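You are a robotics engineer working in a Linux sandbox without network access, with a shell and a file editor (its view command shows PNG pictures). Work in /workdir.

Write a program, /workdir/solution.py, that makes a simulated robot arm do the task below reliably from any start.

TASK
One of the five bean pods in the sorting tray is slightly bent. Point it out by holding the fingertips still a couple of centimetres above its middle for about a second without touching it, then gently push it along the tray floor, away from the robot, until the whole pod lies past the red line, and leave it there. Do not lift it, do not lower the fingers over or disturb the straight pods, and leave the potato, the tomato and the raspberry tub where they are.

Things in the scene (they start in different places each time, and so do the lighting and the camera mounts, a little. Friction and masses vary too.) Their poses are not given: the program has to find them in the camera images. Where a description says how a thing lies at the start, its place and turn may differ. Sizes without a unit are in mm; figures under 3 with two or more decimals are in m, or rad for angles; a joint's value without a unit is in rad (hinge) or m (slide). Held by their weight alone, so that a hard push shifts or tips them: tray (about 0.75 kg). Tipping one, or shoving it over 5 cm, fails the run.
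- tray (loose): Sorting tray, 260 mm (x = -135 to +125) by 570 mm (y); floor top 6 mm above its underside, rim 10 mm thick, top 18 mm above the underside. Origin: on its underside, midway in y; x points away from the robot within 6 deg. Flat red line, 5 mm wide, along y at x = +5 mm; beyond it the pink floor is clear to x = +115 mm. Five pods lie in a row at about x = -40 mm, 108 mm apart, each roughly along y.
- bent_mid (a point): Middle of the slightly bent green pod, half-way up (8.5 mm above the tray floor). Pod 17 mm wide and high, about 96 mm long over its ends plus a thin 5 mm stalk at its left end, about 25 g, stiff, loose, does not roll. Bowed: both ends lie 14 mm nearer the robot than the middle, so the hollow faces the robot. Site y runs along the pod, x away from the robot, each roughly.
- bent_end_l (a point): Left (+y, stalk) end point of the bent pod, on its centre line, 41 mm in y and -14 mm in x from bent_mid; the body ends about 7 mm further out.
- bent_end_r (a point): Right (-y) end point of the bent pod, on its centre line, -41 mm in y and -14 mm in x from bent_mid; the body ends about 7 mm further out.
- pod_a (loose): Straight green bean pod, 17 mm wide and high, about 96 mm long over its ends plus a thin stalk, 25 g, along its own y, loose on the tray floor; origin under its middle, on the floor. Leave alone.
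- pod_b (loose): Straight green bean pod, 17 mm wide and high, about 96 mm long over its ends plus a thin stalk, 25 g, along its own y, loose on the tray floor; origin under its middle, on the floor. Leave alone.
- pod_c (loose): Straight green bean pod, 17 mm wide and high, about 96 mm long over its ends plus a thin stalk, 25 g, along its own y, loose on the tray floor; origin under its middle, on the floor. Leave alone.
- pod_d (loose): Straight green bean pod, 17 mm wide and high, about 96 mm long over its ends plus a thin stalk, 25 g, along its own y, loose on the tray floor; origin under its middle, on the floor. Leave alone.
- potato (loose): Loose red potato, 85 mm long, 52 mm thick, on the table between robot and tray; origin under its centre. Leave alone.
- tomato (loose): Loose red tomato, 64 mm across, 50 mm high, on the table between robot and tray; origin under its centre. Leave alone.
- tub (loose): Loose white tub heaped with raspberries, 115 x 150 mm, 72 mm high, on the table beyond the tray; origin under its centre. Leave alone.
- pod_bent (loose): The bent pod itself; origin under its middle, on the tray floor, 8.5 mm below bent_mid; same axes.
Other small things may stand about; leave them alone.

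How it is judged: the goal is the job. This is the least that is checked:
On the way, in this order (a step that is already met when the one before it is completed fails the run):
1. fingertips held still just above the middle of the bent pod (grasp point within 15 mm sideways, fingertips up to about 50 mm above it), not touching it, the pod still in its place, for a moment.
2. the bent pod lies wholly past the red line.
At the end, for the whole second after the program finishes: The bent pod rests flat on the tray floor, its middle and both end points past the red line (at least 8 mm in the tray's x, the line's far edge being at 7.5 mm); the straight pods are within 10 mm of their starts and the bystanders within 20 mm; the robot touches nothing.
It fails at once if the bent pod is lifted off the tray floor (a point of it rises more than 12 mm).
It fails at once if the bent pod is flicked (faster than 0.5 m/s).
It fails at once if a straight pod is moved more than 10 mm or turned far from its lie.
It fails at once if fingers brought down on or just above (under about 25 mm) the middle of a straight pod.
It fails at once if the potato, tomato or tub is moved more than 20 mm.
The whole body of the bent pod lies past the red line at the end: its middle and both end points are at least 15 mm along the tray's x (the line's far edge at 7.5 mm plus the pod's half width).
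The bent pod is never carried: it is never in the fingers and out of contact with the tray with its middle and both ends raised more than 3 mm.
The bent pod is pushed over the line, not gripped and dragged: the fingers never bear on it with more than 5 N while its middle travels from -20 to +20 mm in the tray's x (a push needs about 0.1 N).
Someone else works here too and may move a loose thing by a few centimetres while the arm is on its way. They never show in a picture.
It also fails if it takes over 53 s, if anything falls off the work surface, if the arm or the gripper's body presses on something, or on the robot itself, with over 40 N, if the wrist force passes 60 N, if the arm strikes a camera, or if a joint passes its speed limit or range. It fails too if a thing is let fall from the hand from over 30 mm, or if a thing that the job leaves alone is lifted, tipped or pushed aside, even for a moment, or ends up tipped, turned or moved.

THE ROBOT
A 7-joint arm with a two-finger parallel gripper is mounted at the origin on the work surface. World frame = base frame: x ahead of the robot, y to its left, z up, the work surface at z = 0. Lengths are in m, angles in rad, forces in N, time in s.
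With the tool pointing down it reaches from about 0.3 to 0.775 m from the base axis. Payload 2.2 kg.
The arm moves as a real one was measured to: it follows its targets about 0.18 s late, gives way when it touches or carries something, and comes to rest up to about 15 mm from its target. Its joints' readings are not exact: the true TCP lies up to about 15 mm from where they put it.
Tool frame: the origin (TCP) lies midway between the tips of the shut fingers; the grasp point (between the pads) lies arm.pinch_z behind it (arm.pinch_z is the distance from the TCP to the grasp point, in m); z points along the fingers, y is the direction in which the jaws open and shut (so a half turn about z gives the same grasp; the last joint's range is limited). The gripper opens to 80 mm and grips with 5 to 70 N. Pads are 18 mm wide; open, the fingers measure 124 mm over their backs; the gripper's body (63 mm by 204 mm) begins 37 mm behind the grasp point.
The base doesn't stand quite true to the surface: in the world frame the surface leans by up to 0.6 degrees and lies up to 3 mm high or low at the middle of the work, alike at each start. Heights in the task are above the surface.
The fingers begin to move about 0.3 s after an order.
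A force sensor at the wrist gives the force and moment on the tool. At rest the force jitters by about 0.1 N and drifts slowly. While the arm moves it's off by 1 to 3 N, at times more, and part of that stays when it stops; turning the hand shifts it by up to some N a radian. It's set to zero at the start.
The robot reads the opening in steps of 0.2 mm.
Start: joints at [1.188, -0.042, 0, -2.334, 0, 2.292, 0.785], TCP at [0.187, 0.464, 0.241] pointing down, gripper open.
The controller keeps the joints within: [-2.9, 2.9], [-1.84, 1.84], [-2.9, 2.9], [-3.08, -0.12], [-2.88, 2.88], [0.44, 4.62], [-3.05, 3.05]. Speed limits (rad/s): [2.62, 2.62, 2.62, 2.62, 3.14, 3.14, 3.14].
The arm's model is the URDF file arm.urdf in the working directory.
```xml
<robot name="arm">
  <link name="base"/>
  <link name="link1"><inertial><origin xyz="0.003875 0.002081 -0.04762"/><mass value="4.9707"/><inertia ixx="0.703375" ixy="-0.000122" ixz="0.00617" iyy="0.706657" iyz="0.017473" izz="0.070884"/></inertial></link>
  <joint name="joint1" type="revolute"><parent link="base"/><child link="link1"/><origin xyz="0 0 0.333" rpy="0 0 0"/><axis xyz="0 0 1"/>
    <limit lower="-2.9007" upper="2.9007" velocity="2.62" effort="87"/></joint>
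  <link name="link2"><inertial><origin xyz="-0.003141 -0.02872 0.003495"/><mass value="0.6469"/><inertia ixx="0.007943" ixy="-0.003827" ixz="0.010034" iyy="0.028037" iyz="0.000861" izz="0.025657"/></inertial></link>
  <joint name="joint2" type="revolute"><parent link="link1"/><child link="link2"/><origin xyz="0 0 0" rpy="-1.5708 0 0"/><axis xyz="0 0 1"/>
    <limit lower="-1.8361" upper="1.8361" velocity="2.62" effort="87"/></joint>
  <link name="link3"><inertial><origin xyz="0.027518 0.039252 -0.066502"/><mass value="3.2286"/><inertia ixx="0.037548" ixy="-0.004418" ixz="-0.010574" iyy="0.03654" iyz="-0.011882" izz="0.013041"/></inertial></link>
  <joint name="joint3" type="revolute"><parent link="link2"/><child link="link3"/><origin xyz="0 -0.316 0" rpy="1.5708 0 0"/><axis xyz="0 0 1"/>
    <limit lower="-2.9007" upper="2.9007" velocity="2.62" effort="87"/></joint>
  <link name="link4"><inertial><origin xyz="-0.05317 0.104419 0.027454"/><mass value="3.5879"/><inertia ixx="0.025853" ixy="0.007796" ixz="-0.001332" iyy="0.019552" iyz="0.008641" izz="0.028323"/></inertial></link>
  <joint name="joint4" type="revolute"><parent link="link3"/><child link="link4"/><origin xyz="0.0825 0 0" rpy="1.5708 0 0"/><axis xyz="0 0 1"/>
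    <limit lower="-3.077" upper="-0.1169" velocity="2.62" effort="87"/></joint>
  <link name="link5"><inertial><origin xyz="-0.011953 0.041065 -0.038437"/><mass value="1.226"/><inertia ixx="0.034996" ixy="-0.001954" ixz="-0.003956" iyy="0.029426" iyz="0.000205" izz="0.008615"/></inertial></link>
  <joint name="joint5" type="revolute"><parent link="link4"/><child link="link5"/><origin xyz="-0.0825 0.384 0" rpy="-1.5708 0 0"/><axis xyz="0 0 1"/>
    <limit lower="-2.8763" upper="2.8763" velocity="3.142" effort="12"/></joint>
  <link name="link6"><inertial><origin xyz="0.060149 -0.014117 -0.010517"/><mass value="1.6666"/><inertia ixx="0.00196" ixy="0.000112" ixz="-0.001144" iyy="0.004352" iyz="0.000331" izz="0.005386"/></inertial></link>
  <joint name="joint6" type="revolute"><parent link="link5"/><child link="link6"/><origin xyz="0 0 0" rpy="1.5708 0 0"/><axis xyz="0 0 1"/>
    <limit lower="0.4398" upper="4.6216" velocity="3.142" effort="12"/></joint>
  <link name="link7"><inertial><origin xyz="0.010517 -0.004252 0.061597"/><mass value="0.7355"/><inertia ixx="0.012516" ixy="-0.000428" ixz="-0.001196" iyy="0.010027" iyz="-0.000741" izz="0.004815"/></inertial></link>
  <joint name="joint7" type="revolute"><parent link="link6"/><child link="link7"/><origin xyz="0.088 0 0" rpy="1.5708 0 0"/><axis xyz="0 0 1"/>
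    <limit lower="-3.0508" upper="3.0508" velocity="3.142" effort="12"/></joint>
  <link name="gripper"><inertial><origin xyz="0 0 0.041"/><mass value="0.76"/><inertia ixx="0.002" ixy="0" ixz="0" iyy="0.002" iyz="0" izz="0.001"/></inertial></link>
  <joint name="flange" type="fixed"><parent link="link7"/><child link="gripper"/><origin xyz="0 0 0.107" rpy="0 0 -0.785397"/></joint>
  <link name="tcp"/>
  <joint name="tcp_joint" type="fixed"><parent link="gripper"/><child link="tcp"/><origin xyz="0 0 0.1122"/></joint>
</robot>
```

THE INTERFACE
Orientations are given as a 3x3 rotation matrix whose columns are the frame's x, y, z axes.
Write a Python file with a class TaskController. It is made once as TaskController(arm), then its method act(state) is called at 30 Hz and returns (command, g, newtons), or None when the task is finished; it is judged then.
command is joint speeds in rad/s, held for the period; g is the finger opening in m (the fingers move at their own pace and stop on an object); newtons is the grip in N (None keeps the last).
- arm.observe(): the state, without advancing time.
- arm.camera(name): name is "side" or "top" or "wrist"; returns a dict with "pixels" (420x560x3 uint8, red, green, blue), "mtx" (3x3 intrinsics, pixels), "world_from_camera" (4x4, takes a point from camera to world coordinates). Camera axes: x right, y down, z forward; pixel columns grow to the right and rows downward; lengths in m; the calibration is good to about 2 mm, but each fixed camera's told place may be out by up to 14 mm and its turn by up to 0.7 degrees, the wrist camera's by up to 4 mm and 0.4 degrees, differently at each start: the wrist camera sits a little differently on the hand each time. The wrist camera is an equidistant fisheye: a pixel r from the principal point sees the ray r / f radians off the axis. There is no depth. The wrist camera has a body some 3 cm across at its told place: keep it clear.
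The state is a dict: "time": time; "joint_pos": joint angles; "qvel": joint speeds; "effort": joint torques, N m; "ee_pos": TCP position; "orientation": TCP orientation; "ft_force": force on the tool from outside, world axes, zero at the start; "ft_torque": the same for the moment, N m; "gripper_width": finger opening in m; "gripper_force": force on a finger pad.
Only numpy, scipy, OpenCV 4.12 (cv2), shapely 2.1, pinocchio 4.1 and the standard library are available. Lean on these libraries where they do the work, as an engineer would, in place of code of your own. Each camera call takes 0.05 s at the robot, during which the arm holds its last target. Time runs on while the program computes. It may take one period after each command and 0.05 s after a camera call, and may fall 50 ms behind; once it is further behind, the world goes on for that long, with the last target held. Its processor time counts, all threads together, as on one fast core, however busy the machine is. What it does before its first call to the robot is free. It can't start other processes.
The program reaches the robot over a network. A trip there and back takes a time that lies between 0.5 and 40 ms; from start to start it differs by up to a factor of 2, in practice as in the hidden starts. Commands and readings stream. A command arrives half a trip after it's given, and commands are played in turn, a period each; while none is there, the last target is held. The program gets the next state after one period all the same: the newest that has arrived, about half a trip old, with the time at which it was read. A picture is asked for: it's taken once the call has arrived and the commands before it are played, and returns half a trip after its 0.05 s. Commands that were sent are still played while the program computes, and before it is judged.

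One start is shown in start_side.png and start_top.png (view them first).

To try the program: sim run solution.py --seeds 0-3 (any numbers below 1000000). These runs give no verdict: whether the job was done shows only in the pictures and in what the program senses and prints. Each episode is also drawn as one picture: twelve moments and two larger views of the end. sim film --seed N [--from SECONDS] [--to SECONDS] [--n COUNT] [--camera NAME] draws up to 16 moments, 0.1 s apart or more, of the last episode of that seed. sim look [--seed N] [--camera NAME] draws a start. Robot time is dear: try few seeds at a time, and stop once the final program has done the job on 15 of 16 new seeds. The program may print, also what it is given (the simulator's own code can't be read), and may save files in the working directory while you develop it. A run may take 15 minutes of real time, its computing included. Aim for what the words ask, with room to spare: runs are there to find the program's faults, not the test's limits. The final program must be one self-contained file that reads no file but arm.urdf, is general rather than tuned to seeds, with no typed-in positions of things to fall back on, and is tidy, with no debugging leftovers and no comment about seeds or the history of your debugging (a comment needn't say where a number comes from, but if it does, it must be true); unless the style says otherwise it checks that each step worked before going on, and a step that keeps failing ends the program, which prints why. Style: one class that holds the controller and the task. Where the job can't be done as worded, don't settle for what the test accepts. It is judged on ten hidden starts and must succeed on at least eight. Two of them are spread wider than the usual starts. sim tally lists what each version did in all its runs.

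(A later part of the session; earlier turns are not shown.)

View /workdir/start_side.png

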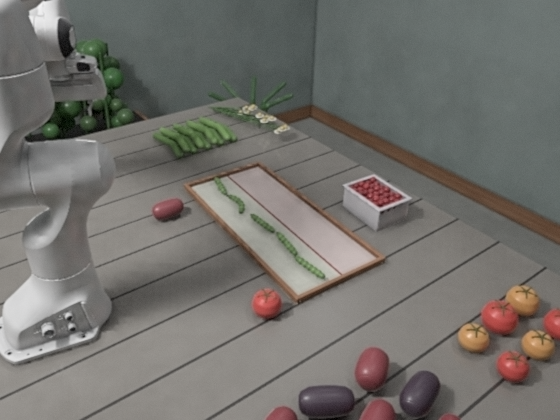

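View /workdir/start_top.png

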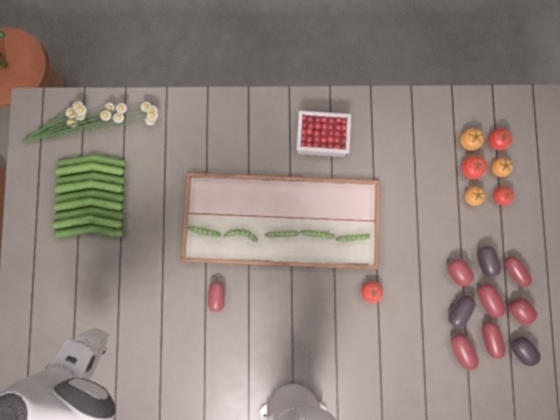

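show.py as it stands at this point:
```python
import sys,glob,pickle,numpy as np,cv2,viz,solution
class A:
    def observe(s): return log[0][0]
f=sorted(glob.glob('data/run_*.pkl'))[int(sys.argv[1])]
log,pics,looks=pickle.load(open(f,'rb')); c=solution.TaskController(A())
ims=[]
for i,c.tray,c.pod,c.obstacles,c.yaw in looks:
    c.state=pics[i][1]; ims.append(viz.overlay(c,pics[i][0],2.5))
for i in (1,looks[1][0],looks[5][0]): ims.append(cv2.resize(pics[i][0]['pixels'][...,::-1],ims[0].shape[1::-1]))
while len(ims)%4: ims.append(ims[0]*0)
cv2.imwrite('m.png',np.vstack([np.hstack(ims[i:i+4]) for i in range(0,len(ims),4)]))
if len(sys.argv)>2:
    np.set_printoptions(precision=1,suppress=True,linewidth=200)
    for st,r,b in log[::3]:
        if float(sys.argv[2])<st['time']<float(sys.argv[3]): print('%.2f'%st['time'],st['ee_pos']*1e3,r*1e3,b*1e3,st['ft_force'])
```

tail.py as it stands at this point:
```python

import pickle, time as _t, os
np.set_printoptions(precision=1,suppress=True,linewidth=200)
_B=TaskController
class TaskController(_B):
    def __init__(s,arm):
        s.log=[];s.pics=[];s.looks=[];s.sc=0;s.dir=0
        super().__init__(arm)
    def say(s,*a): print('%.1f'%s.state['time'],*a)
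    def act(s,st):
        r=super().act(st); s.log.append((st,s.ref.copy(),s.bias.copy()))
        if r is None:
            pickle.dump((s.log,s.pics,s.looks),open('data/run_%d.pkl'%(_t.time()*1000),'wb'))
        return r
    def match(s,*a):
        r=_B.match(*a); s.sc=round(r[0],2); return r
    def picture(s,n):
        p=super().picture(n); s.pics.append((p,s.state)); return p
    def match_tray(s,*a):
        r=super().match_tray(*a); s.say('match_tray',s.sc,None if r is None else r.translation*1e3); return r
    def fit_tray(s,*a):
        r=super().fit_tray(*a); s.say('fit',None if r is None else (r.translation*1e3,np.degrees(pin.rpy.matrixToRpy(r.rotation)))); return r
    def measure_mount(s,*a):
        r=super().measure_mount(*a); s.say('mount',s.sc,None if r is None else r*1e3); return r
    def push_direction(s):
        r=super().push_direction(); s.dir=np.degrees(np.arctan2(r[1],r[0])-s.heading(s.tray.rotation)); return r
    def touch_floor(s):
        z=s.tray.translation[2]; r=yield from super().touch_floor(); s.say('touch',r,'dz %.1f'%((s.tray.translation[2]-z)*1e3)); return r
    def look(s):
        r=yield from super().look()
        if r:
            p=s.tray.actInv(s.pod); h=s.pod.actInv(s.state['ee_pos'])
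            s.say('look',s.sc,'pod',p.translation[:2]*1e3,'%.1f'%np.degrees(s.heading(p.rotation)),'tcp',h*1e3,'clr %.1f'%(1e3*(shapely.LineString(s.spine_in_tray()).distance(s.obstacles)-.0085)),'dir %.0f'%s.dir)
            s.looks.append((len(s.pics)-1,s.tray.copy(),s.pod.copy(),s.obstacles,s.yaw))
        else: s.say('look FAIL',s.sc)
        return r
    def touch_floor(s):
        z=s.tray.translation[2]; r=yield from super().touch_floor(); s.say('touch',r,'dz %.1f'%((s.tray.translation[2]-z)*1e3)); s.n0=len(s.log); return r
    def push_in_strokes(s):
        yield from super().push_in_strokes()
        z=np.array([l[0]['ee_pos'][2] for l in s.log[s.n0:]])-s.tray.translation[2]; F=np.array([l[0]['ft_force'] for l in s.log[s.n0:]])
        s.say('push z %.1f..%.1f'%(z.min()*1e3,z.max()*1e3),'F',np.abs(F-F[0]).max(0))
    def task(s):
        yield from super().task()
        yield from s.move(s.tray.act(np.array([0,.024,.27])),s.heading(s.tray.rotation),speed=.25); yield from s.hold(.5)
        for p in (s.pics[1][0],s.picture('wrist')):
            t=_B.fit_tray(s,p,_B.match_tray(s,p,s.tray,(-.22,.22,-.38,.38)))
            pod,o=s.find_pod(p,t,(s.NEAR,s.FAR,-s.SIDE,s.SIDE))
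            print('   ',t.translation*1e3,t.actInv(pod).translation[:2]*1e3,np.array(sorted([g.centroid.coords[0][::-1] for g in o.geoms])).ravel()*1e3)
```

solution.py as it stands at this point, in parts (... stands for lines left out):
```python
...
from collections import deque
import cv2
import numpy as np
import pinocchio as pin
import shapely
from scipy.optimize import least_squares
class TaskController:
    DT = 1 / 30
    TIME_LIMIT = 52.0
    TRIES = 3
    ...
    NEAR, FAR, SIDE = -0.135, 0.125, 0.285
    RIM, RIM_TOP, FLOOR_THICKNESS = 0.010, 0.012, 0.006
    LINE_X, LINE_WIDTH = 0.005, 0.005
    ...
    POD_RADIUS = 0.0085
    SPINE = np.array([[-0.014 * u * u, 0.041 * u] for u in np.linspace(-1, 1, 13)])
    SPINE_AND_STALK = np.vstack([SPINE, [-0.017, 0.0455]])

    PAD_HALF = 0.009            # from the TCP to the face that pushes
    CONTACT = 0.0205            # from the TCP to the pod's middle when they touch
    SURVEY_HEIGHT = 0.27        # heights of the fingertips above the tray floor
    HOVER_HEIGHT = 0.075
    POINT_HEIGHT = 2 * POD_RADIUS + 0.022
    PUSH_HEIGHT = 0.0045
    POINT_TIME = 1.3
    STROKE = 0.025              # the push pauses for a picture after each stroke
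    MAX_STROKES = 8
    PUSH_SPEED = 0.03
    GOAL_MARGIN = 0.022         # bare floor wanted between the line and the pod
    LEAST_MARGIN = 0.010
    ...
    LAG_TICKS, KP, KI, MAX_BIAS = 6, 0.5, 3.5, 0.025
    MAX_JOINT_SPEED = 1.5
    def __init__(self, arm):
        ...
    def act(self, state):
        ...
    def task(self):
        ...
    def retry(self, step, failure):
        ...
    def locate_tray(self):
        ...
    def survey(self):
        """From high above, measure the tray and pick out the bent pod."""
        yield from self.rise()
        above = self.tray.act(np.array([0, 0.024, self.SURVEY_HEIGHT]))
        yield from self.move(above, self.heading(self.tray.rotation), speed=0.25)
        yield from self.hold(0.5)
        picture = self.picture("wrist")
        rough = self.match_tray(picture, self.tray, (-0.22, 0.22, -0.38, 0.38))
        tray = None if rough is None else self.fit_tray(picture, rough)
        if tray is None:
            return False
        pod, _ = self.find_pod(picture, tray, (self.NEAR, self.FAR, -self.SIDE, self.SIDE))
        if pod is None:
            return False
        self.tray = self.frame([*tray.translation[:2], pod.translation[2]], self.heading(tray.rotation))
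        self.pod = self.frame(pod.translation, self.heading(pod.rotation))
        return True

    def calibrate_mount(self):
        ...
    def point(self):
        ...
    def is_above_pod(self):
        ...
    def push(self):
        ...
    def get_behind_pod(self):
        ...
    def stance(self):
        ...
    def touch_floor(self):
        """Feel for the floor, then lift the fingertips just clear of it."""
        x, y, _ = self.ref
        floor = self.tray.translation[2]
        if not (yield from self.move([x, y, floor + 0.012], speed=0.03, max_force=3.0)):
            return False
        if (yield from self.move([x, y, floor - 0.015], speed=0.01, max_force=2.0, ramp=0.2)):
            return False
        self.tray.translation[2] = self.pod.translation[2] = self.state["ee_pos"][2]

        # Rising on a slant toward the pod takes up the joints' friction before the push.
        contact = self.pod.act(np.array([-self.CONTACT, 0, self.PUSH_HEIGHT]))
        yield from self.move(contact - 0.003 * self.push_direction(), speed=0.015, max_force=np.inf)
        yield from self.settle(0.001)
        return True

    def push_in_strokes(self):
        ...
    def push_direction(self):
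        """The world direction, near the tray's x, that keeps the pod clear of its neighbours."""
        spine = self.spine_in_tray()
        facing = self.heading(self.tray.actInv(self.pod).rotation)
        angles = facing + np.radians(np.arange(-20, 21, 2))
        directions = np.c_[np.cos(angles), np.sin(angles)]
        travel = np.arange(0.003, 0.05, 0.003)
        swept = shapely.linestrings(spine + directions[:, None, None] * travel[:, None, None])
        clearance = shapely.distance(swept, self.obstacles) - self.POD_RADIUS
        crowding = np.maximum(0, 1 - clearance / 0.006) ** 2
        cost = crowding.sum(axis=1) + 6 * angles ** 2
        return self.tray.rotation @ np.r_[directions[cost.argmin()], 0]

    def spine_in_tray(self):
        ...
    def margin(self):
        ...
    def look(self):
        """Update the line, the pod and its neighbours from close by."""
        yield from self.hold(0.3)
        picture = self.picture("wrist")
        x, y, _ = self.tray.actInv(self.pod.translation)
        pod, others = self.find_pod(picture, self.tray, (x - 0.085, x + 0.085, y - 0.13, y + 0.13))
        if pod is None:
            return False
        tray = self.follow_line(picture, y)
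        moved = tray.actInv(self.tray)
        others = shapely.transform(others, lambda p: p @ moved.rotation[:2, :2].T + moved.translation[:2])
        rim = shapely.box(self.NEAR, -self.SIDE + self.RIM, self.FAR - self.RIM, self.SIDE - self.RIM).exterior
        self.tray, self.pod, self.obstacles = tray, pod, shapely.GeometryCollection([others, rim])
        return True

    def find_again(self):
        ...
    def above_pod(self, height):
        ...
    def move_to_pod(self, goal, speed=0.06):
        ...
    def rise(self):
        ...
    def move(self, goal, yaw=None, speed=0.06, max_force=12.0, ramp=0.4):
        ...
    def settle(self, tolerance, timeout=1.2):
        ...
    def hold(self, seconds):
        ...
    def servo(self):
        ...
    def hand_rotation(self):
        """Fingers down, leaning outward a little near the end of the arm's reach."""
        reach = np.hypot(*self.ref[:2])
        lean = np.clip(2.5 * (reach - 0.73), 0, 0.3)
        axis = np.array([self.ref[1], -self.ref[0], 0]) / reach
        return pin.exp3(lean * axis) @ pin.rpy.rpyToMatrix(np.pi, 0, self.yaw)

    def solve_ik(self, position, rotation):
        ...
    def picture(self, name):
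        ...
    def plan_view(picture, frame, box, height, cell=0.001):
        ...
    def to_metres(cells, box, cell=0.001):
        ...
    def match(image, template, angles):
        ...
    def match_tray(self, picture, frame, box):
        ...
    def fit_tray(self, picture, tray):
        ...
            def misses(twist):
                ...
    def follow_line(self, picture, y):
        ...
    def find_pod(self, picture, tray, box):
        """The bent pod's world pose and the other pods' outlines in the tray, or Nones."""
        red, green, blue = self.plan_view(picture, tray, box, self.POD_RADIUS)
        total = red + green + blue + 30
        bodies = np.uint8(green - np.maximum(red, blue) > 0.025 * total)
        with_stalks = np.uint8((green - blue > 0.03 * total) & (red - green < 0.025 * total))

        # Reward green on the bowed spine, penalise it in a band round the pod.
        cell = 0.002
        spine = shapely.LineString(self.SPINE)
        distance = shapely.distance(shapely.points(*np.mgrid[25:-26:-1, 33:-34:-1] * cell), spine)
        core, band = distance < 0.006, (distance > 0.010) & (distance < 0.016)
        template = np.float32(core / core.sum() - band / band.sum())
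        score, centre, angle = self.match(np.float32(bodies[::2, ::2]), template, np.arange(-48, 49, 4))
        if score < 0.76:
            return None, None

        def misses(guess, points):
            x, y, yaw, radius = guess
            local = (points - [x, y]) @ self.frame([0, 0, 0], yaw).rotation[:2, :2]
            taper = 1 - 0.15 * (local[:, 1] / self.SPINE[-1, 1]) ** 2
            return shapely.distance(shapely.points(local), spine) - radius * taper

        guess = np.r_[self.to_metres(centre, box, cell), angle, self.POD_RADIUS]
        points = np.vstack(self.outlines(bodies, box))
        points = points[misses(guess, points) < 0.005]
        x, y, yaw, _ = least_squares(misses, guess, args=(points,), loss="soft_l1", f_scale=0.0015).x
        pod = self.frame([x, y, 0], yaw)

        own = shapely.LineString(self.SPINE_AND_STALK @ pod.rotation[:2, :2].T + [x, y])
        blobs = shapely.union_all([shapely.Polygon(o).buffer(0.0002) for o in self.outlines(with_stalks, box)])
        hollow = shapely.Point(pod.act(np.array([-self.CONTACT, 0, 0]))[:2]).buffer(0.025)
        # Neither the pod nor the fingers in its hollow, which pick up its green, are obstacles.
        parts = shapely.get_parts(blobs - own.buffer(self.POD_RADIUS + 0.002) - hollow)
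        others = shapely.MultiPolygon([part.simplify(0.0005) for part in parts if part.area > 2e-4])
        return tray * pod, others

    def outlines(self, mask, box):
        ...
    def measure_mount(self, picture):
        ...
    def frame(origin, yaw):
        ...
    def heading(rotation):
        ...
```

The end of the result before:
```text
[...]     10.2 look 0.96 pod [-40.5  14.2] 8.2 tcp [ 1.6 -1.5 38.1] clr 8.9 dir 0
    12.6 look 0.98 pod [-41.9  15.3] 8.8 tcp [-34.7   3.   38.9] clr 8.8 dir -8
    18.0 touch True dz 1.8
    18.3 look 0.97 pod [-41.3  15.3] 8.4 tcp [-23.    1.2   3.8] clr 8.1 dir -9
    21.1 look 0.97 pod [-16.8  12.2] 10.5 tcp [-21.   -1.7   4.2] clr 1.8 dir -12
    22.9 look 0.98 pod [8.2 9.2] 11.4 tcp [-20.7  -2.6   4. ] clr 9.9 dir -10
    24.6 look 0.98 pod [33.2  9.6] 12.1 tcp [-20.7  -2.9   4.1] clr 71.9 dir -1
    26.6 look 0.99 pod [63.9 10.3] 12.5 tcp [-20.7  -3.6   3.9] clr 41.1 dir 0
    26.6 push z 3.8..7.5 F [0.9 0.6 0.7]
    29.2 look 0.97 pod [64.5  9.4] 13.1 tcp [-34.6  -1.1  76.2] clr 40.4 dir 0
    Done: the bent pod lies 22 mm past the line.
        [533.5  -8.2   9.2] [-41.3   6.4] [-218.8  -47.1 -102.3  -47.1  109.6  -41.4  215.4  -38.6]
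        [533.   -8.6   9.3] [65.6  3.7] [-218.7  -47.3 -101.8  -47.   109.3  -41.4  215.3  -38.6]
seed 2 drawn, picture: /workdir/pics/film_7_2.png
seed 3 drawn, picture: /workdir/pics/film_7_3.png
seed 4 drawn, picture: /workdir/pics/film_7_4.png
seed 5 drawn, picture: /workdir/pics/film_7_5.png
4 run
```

```bash
cd /workdir; python3 - <<'E'
s=open('solution.py').read()
def rep(a,b):
    global s
    assert s.count(a)==1,a
    s=s.replace(a,b)
rep("travel = np.arange(0.003, 0.05, 0.003)","travel = np.arange(0.003, np.clip(self.GOAL_MARGIN - self.margin(), 0.01, 0.05), 0.003)")
rep("(self.NEAR, self.FAR, -self.SIDE, self.SIDE))","(self.NEAR - 0.03, self.FAR, -self.SIDE - 0.03, self.SIDE + 0.03))")
rep("(x - 0.085, x + 0.085, y - 0.13, y + 0.13)","(x - 0.11, x + 0.11, y - 0.13, y + 0.13)")
rep("POD_RADIUS + 0.022","POD_RADIUS + 0.023")
rep("floor + 0.012]","floor + 0.014]")
open('solution.py','w').write(s)
E
cat > off3.py <<'E'
import glob,pickle,numpy as np,cv2,solution
class A:
    def observe(s): return log[0][0]
for f in sorted(glob.glob('data/run_*.pkl')):
    log,pics,looks=pickle.load(open(f,'rb')); c=solution.TaskController(A()); m=c.match; out=[]
    def mm(im,t,an):
        r=m(im,t,an); im=im.copy(); x,y=map(int,r[1]); cv2.ellipse(im,(x,y+3),(22,10),-np.degrees(r[2]),0,360,0,-1)
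        out.append((round(r[0],2),round(m(im,t,an)[0],2))); return r
    c.match=mm
    tray=looks[0][1]
    for i in (1,3,4,6,8): c.find_pod(pics[i][0],tray,(-.165,.125,-.315,.315))
    print(out)
E
python3 off3.py; python3 show.py -1
```

View /workdir/m.png

```text
[(0.95, 0.71), (0.98, 0.71), (0.96, 0.71), (0.98, 0.71), (0.91, 0.71)]
[(1.0, 0.67), (1.0, 0.67), (0.98, 0.72), (1.0, 0.74), (0.98, 0.66)]
[(0.99, 0.67), (0.99, 0.73), (0.96, 0.72), (0.98, 0.71), (0.96, 0.68)]
[(1.0, 0.68), (0.99, 0.76), (0.97, 0.69), (0.99, 0.7), (0.97, 0.54)]
[(0.96, 0.68), (0.98, 0.67), (0.96, 0.7), (0.97, 0.69), (0.95, 0.7)]
[(1.0, 0.69), (0.99, 0.7), (0.97, 0.7), (0.99, 0.67), (0.98, 0.59)]
```

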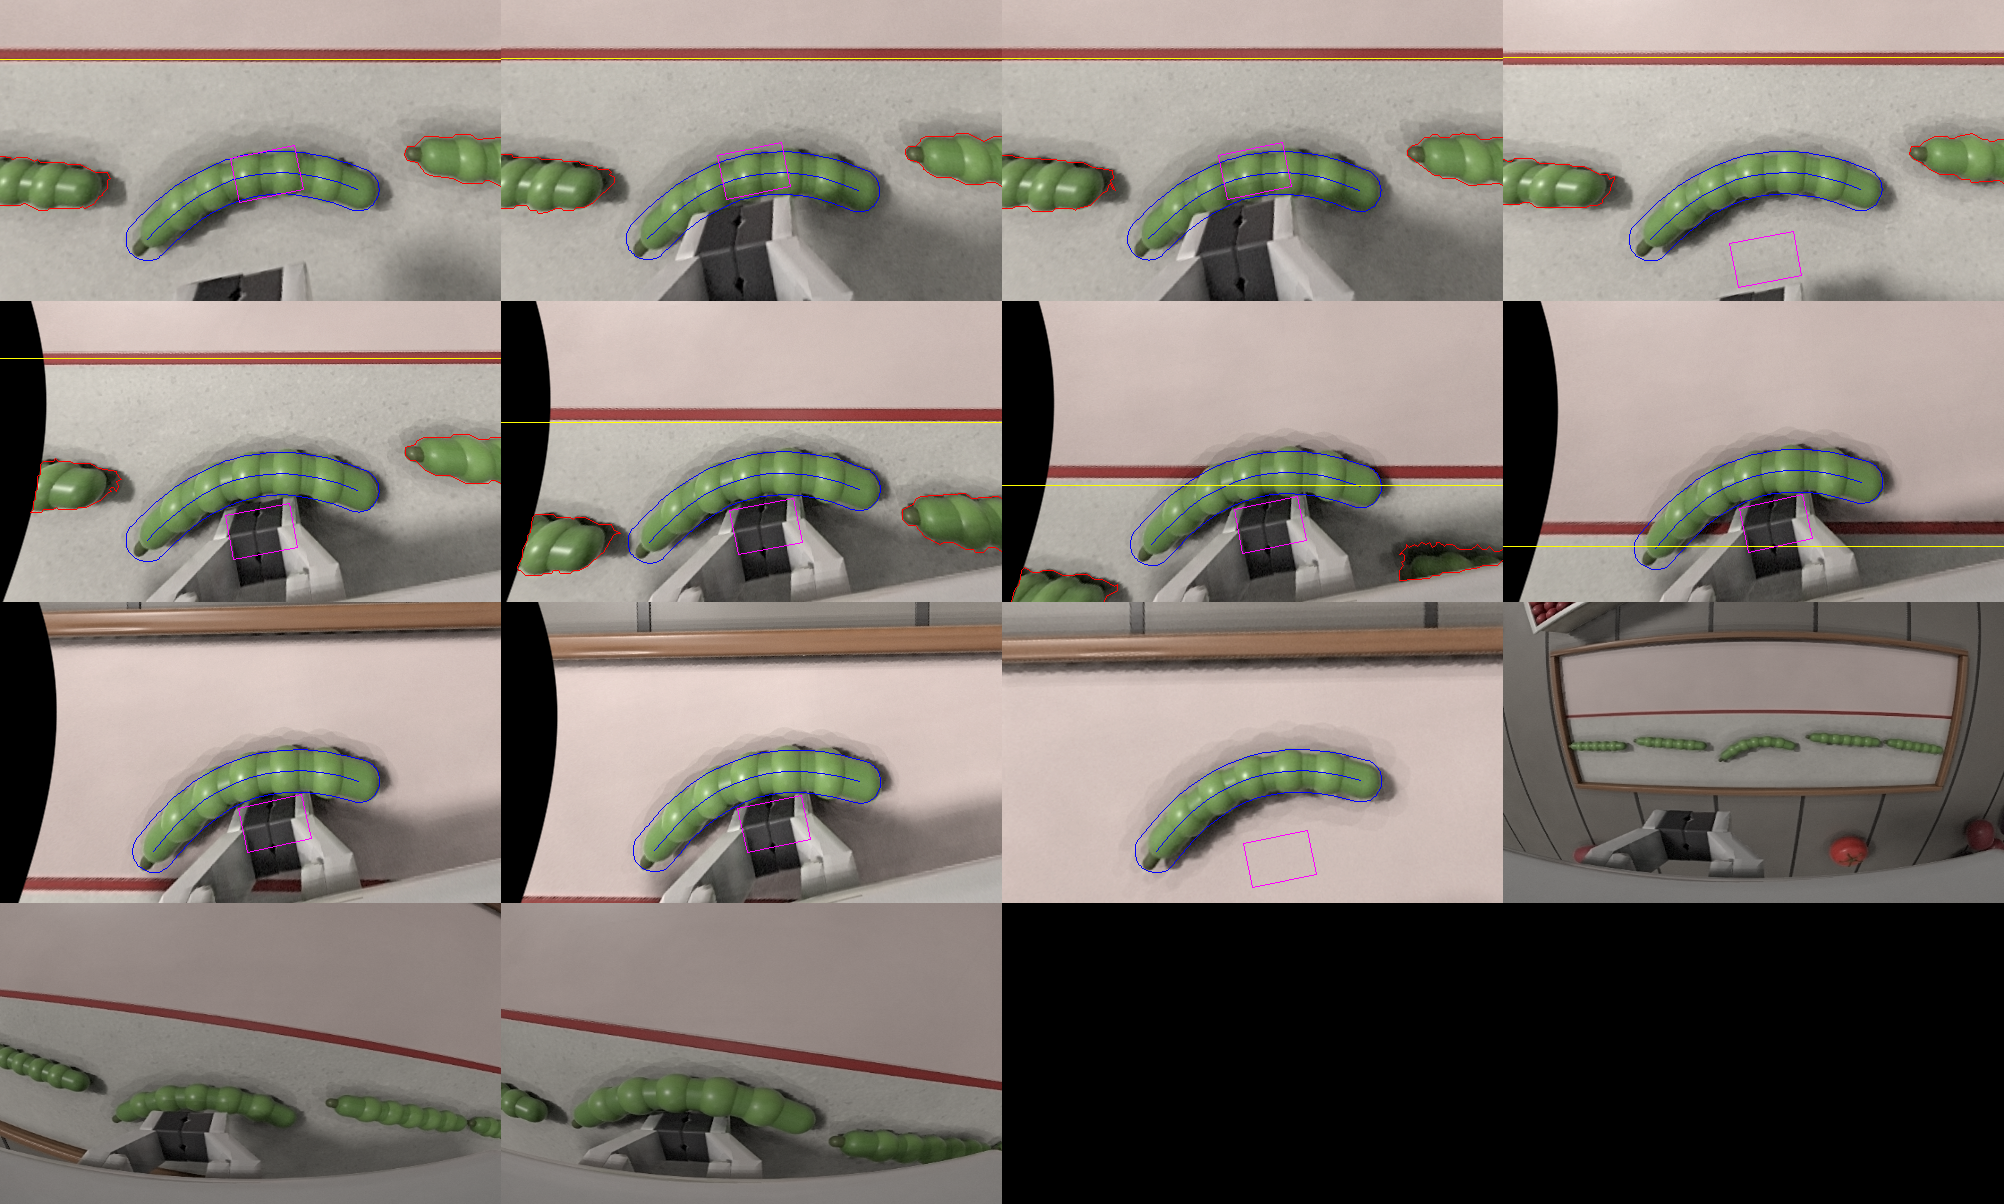

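```bash
cd /workdir; python3 - <<'E'
s=open('solution.py').read()
def rep(a,b):
    global s
    assert s.count(a)==1,a
    s=s.replace(a,b)
rep("score < 0.76","score < 0.82")
rep('''        tray = None if rough is None else self.fit_tray(picture, rough)
''','''        if rough is None:
            return False
        self.tray = rough
        tray = self.fit_tray(picture, rough)
''')
open('solution.py','w').write(s)
E
cat > fault1.py <<'E'
_C=TaskController
class TaskController(_C):
    n=0;k=0
    def locate_tray(s):
        r=yield from super().locate_tray(); s.tray.translation+=np.array([-.04,.04,0]); return r
    def point(s):
        if not s.n: s.n=1; s.pod.translation+=np.array([-.035,.02,0])
        return (yield from super().point())
    def push_in_strokes(s):
        s.MAX_STROKES=8 if s.k else 2; s.k=1
        yield from super().push_in_strokes()
E
cat solution.py tail.py fault1.py | sed 's/yield from super().task()/yield from super().task(); return/' > dev.py; sim run dev.py --seeds 7
cat solution.py tail.py | sed 's/reach - 0.73/reach - 0.62/' > dev2.py; sim run dev2.py --seeds 6
```

```text
seed 7: ran (45.68 s)
  peaks (forces smoothed over 0.04 s; joint_speed as a share of its limit): {'wrist_N': 4.19, 'joint_speed': 0.21}
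  printed:
    0.0 match_tray 0.72 [572. 138.   6.]
    3.2 match_tray 0.39 [570.6 136.6   6. ]
    3.2 fit (array([591.4, 138.7,  12.9]), array([-1. , -1.9, -2.5]))
    7.1 mount 1.07 [2.5 1.  1.9]
    7.5 look 0.99 pod [ -35.  -106.4] 1.5 tcp [ 5.6 -1.6 76.9] clr 4.4 dir 0
    10.2 look 0.98 pod [ -35.2 -104. ] 1.4 tcp [-35.6  18.   40.7] clr 3.6 dir 0
    Step 'point' did not work.
    12.9 look 0.96 pod [ -35.1 -105.2] 1.0 tcp [ 0.9  1.2 38.6] clr 4.6 dir 0
    14.6 look 0.97 pod [ -35.  -105.2] 1.1 tcp [ 1.   1.2 38.6] clr 4.3 dir 0
    17.3 look 0.99 pod [ -35.1 -104.2] 1.2 tcp [-33.5  -0.2  40.3] clr 4.1 dir -1
    23.0 touch True dz -0.7
    23.3 look 0.99 pod [ -35.8 -103.6] 1.5 tcp [-22.    0.1   4.2] clr 4.3 dir -1
    26.0 look 0.99 pod [ -10.3 -106.6] 1.3 tcp [-20.9  -1.1   4.2] clr 2.0 dir -7
    27.5 push z 3.7..6.6 F [0.6 0.6 0.8]
    30.0 look 0.98 pod [  15.7 -109.5] 2.1 tcp [-34.6  -0.6  76.2] clr 21.8 dir -7
    Step 'push' did not work.
    32.8 look 0.98 pod [  15.7 -109.5] 1.3 tcp [-31.8   0.1  38.5] clr 20.6 dir 0
    37.2 touch True dz 1.0
    37.5 look 0.99 pod [  14.8 -108.6] 2.1 tcp [-22.5  -0.    4.2] clr 15.0 dir -1
    40.2 look 0.99 pod [  39.7 -109.4] 1.7 tcp [-20.8   0.1   4.1] clr 66.8 dir 0
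    41.7 look 0.99 pod [  57.1 -109.6] 1.6 tcp [-20.7   0.1   3.2] clr 49.4 dir -0
    41.7 push z 3.2..5.6 F [0.8 0.6 0.9]
    44.3 look 0.99 pod [  58.3 -110.8] 1.7 tcp [-34.8   1.2  76.1] clr 48.2 dir -0
    Done: the bent pod lies 24 mm past the line.
seed 7 drawn, picture: /workdir/pics/film_8_7.png
1 run
seed 6: ran (34.33 s, 0.07 s of it while the program computed)
  peaks (forces smoothed over 0.04 s; joint_speed as a share of its limit): {'wrist_N': 4.0, 'joint_speed': 0.27}
  printed:
    0.0 match_tray 0.73 [ 664. -134.    6.]
    4.5 match_tray 0.72 [ 676. -150.    6.]
    4.5 fit (array([ 674.6, -143. ,   17.3]), array([-1.7, -1.4, -1. ]))
    7.3 mount 1.43 [ 3.7 -1.   2.3]
    7.6 look 0.98 pod [-48.4 111.7] 7.0 tcp [-2.1 -7.2 77.1] clr 1.9 dir 0
    9.6 look 0.94 pod [-48.6 112.8] 6.1 tcp [ 1.8  0.2 39.9] clr 1.7 dir 0
    11.3 look 0.95 pod [-48.6 112.9] 6.4 tcp [ 1.8  0.1 39.9] clr 1.6 dir 0
    13.9 look 0.97 pod [-49.  113.8] 6.8 tcp [-34.5  -0.4  39.8] clr 1.6 dir 6
    18.4 touch True dz 2.1
    18.6 look 0.96 pod [-49.2 114.1] 6.7 tcp [-22.5  -0.4   4.3] clr 1.9 dir 5
    21.4 look 0.95 pod [-23.5 115.6] 8.2 tcp [-20.6  -0.6   4.2] clr 7.7 dir 3
    23.2 look 0.96 pod [  1.8 116. ] 8.8 tcp [-19.7  -1.7   4.2] clr 4.5 dir -4
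    24.9 look 0.96 pod [ 26.8 115.6] 9.6 tcp [-19.3  -2.6   4.1] clr 17.3 dir -1
    26.7 look 0.97 pod [ 51.9 115.4] 9.6 tcp [-19.1  -3.2   4.2] clr 53.8 dir -0
    28.0 look 0.98 pod [ 61.9 116.1] 10.1 tcp [-19.2  -4.1   4.4] clr 43.7 dir -0
    28.0 push z 3.9..5.5 F [1.  0.8 1.5]
    30.6 look 0.99 pod [ 62.5 114.6] 10.6 tcp [-33.5   0.   75.8] clr 43.0 dir -0
    Done: the bent pod lies 21 mm past the line.
        [ 674.7 -143.2   17.4] [-47.4 105. ] [-215.6  -32.5 -113.   -37.4    6.4  -48.1  213.7  -38.4]
        [ 678.5 -142.2   15.6] [ 62.4 107.4] [-215.9  -32.4 -113.2  -37.3    6.7  -48.1  213.6  -38.3]
seed 6 drawn, picture: /workdir/pics/film_9_6.png
1 run
```

```bash
cd /workdir; sed -i 's/(-0.22, 0.22, -0.38, 0.38)/(-0.30, 0.30, -0.44, 0.44)/' solution.py; sed -n 1,250p solution.py; awk 'length>120' solution.py
```

```bash
cd /workdir; sim run solution.py --seeds 100-103
```

```text
"""Point at the bent bean pod in the sorting tray, then push it past the red line.

The top camera finds the tray roughly. All else is measured with the wrist camera, so
that errors in the joint readings largely cancel. The floor's height is found by touch.
Pictures are resampled into plan views: rows run along -x, columns along -y.
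"""
from collections import deque

import cv2
import numpy as np
import pinocchio as pin
import shapely
from scipy.optimize import least_squares


class TaskController:
    DT = 1 / 30
    TIME_LIMIT = 52.0
    TRIES = 3

    # The tray, in its own frame but with heights counted from its floor.
    NEAR, FAR, SIDE = -0.135, 0.125, 0.285
    RIM, RIM_TOP, FLOOR_THICKNESS = 0.010, 0.012, 0.006
    LINE_X, LINE_WIDTH = 0.005, 0.005

    # The bent pod's centre line, right to left, and the same with its stalk.
    POD_RADIUS = 0.0085
    SPINE = np.array([[-0.014 * u * u, 0.041 * u] for u in np.linspace(-1, 1, 13)])
    SPINE_AND_STALK = np.vstack([SPINE, [-0.017, 0.0455]])

    PAD_HALF = 0.009            # from the TCP to the face that pushes
    CONTACT = 0.0205            # from the TCP to the pod's middle when they touch
    SURVEY_HEIGHT = 0.27        # heights of the fingertips above the tray floor
    HOVER_HEIGHT = 0.075
    POINT_HEIGHT = 2 * POD_RADIUS + 0.023
    PUSH_HEIGHT = 0.0045
    POINT_TIME = 1.3
    STROKE = 0.025              # the push pauses for a picture after each stroke
    MAX_STROKES = 8
    PUSH_SPEED = 0.03
    GOAL_MARGIN = 0.022         # bare floor wanted between the line and the pod
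    LEAST_MARGIN = 0.010

    # Outer position loop, which works off the friction in the joints.
    LAG_TICKS, KP, KI, MAX_BIAS = 6, 0.5, 3.5, 0.025
    MAX_JOINT_SPEED = 1.5

    def __init__(self, arm):
        self.arm = arm
        self.model = pin.buildModelFromUrdf("arm.urdf")
        self.data = self.model.createData()
        self.tcp_frame = self.model.getFrameId("tcp")

        self.state = arm.observe()
        self.q = np.array(self.state["joint_pos"])
        self.ref = np.array(self.state["ee_pos"])
        self.yaw = self.heading(self.state["orientation"])
        self.past_refs = deque([self.ref] * self.LAG_TICKS, self.LAG_TICKS)
        self.bias = np.zeros(3)

        self.tray = None                # level frame on the tray floor
        self.pod = None                 # level frame on the floor under the pod's middle
        self.obstacles = None           # the other pods and the rim, in the tray frame
        self.mount_shift = np.zeros(3)  # correction to the wrist camera's place, tool axes
        self.steps = self.task()

    def act(self, state):
        self.state = state
        try:
            if state["time"] > self.TIME_LIMIT:
                raise RuntimeError("out of time")
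            q = next(self.steps)
        except StopIteration:
            return None
        except RuntimeError as reason:
            print(f"Gave up: {reason}.")
            return None
        speeds = (q - self.q) / self.DT
        speeds /= max(1.0, np.abs(speeds).max() / self.MAX_JOINT_SPEED)
        self.q = self.q + speeds * self.DT
        return speeds, 0.0, 10.0

    # ------------------------------------------------------------------ the task
    # Steps are generators that yield one joint target per period.

    def task(self):
        yield from self.retry(self.locate_tray, "could not find the tray")
        yield from self.retry(self.survey, "could not find the bent pod")
        yield from self.retry(self.calibrate_mount, "could not see the fingertips")
        yield from self.retry(self.point, "could not hold still above the bent pod")
        yield from self.retry(self.push, "could not push the pod past the line")
        print(f"Done: the bent pod lies {self.margin() * 1000:.0f} mm past the line.")

    def retry(self, step, failure):
        for _ in range(self.TRIES):
            if (yield from step()):
                return
            print(f"Step '{step.__name__}' did not work.")
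        yield from self.rise()
        raise RuntimeError(failure)

    def locate_tray(self):
        """Find the tray roughly, from the top camera."""
        yield from self.hold(self.DT)
        table = self.frame([0, 0, self.FLOOR_THICKNESS], 0)
        self.tray = self.match_tray(self.picture("top"), table, (0.2, 1.0, -0.55, 0.55))
        return self.tray is not None

    def survey(self):
        """From high above, measure the tray and pick out the bent pod."""
        yield from self.rise()
        above = self.tray.act(np.array([0, 0.024, self.SURVEY_HEIGHT]))
        yield from self.move(above, self.heading(self.tray.rotation), speed=0.25)
        yield from self.hold(0.5)
        picture = self.picture("wrist")
        rough = self.match_tray(picture, self.tray, (-0.30, 0.30, -0.44, 0.44))
        if rough is None:
            return False
        self.tray = rough
        tray = self.fit_tray(picture, rough)
        if tray is None:
            return False
        pod, _ = self.find_pod(picture, tray, (self.NEAR - 0.03, self.FAR, -self.SIDE - 0.03, self.SIDE + 0.03))
        if pod is None:
            return False
        self.tray = self.frame([*tray.translation[:2], pod.translation[2]], self.heading(tray.rotation))
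        self.pod = self.frame(pod.translation, self.heading(pod.rotation))
        return True

    def calibrate_mount(self):
        """Correct the wrist camera's place by where it sees the shut fingers."""
        yield from self.move_to_pod(self.above_pod(self.HOVER_HEIGHT), speed=0.15)
        yield from self.hold(0.3)
        shift = self.measure_mount(self.picture("wrist"))
        if shift is None:
            return False
        self.mount_shift = self.mount_shift + shift
        self.tray.translation += self.state["orientation"] @ shift
        return (yield from self.find_again())

    def point(self):
        """Hold the fingertips still just above the pod's middle."""
        yield from self.move_to_pod(self.above_pod(self.POINT_HEIGHT))
        if (yield from self.is_above_pod()):
            yield from self.hold(self.POINT_TIME)
            return (yield from self.is_above_pod())
        return False

    def is_above_pod(self):
        yield from self.find_again()
        x, y, z = self.pod.actInv(self.state["ee_pos"])
        return np.hypot(x, y) < 0.006 and abs(z - self.POINT_HEIGHT) < 0.006

    def push(self):
        """Come down in the pod's hollow, push it over the line, withdraw and check."""
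        if (yield from self.get_behind_pod()) and (yield from self.touch_floor()):
            yield from self.push_in_strokes()
            back = self.frame(self.ref, self.yaw).act(np.array([-0.010, 0, 0.004]))
            yield from self.move(back, speed=0.04)
        yield from self.rise()
        yield from self.find_again()
        return self.margin() > self.LEAST_MARGIN

    def get_behind_pod(self):
        """Stand above the gap between the pod and the near rim, on the line of the push."""
        for _ in range(self.TRIES):
            yield from self.move_to_pod(self.stance())
            yield from self.find_again()
            if np.linalg.norm(self.stance() - self.state["ee_pos"]) < 0.005:
                return True
        return False

    def stance(self):
        contact = self.pod.act(np.array([-self.CONTACT, 0, self.POINT_HEIGHT]))
        room = self.tray.actInv(contact)[0] - self.PAD_HALF - self.NEAR - self.RIM
        return contact - np.clip(room / 2, 0.003, 0.013) * self.push_direction()

    def touch_floor(self):
        """Feel for the floor, then lift the fingertips just clear of it."""
        x, y, _ = self.ref
        floor = self.tray.translation[2]
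        if not (yield from self.move([x, y, floor + 0.014], speed=0.03, max_force=3.0)):
            return False
        if (yield from self.move([x, y, floor - 0.015], speed=0.01, max_force=2.0, ramp=0.2)):
            return False
        self.tray.translation[2] = self.pod.translation[2] = self.state["ee_pos"][2]

        # Rising on a slant toward the pod takes up the joints' friction before the push.
        contact = self.pod.act(np.array([-self.CONTACT, 0, self.PUSH_HEIGHT]))
        yield from self.move(contact - 0.003 * self.push_direction(), speed=0.015, max_force=np.inf)
        yield from self.settle(0.001)
        return True

    def push_in_strokes(self):
        """Push until the pod is well over, or stops following the fingers."""
        speed = self.PUSH_SPEED / 2     # slowest while the pod is between its neighbours
        for _ in range(self.MAX_STROKES):
            if not (yield from self.look()):
                return
            to_go = self.GOAL_MARGIN - self.margin()
            in_hand = self.frame(self.state["ee_pos"], self.yaw).actInv(self.pod)
            ahead, aside, _ = in_hand.translation
            if to_go < 0.004 or abs(aside) > 0.012 or abs(self.heading(in_hand.rotation)) > 0.4:
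                return
            length = (to_go if to_go < 1.3 * self.STROKE else self.STROKE) + max(0, ahead - self.CONTACT)
            if not (yield from self.move(self.ref + length * self.push_direction(), speed=speed, max_force=3.5)):
                return
            speed = self.PUSH_SPEED

    def push_direction(self):
        """The world direction, near the tray's x, that keeps the pod clear of its neighbours."""
        spine = self.spine_in_tray()
        facing = self.heading(self.tray.actInv(self.pod).rotation)
        angles = facing + np.radians(np.arange(-20, 21, 2))
        directions = np.c_[np.cos(angles), np.sin(angles)]
        travel = np.arange(0.003, np.clip(self.GOAL_MARGIN - self.margin(), 0.01, 0.05), 0.003)
        swept = shapely.linestrings(spine + directions[:, None, None] * travel[:, None, None])
        clearance = shapely.distance(swept, self.obstacles) - self.POD_RADIUS
        crowding = np.maximum(0, 1 - clearance / 0.006) ** 2
        cost = crowding.sum(axis=1) + 6 * angles ** 2
        return self.tray.rotation @ np.r_[directions[cost.argmin()], 0]

    def spine_in_tray(self):
        pod = self.tray.actInv(self.pod)
        return self.SPINE_AND_STALK @ pod.rotation[:2, :2].T + pod.translation[:2]

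    def margin(self):
        """How far the whole pod, stalk included, lies past the line's far edge."""
        return self.spine_in_tray()[:, 0].min() - self.POD_RADIUS - self.LINE_X - self.LINE_WIDTH / 2

    def look(self):
        """Update the line, the pod and its neighbours from close by."""
        yield from self.hold(0.3)
        picture = self.picture("wrist")
        x, y, _ = self.tray.actInv(self.pod.translation)
        pod, others = self.find_pod(picture, self.tray, (x - 0.11, x + 0.11, y - 0.13, y + 0.13))
        if pod is None:
            return False
        tray = self.follow_line(picture, y)
        moved = tray.actInv(self.tray)
        others = shapely.transform(others, lambda p: p @ moved.rotation[:2, :2].T + moved.translation[:2])
        rim = shapely.box(self.NEAR, -self.SIDE + self.RIM, self.FAR - self.RIM, self.SIDE - self.RIM).exterior
        self.tray, self.pod, self.obstacles = tray, pod, shapely.GeometryCollection([others, rim])
        return True

    def find_again(self):
        """Look at the pod; if it is out of sight, search for it from higher up."""
        for _ in range(self.TRIES):
            if (yield from self.look()):
                return True
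```

```text
seed 100: ran (30.37 s, 0.07 s of it while the program computed)
  peaks (forces smoothed over 0.04 s; joint_speed as a share of its limit): {'wrist_N': 4.58, 'joint_speed': 0.21}
  printed:
    Done: the bent pod lies 23 mm past the line.
seed 101: ran (30.96 s, 0.07 s of it while the program computed)
  peaks (forces smoothed over 0.04 s; joint_speed as a share of its limit): {'wrist_N': 4.02, 'joint_speed': 0.23}
  printed:
    Done: the bent pod lies 22 mm past the line.
seed 102: ran (21.31 s)
  peaks (forces smoothed over 0.04 s; joint_speed as a share of its limit): {'wrist_N': 1.29, 'joint_speed': 0.22}
  printed:
    Step 'point' did not work.
    Step 'point' did not work.
    Step 'point' did not work.
    Gave up: could not hold still above the bent pod.
seed 103: ran (30.86 s)
  peaks (forces smoothed over 0.04 s; joint_speed as a share of its limit): {'wrist_N': 3.45, 'joint_speed': 0.23}
  printed:
    Done: the bent pod lies 22 mm past the line.
seed 100 drawn, picture: /workdir/pics/film_13_100.png
seed 101 drawn, picture: /workdir/pics/film_13_101.png
seed 102 drawn, picture: /workdir/pics/film_13_102.png
seed 103 drawn, picture: /workdir/pics/film_13_103.png
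4 run
```

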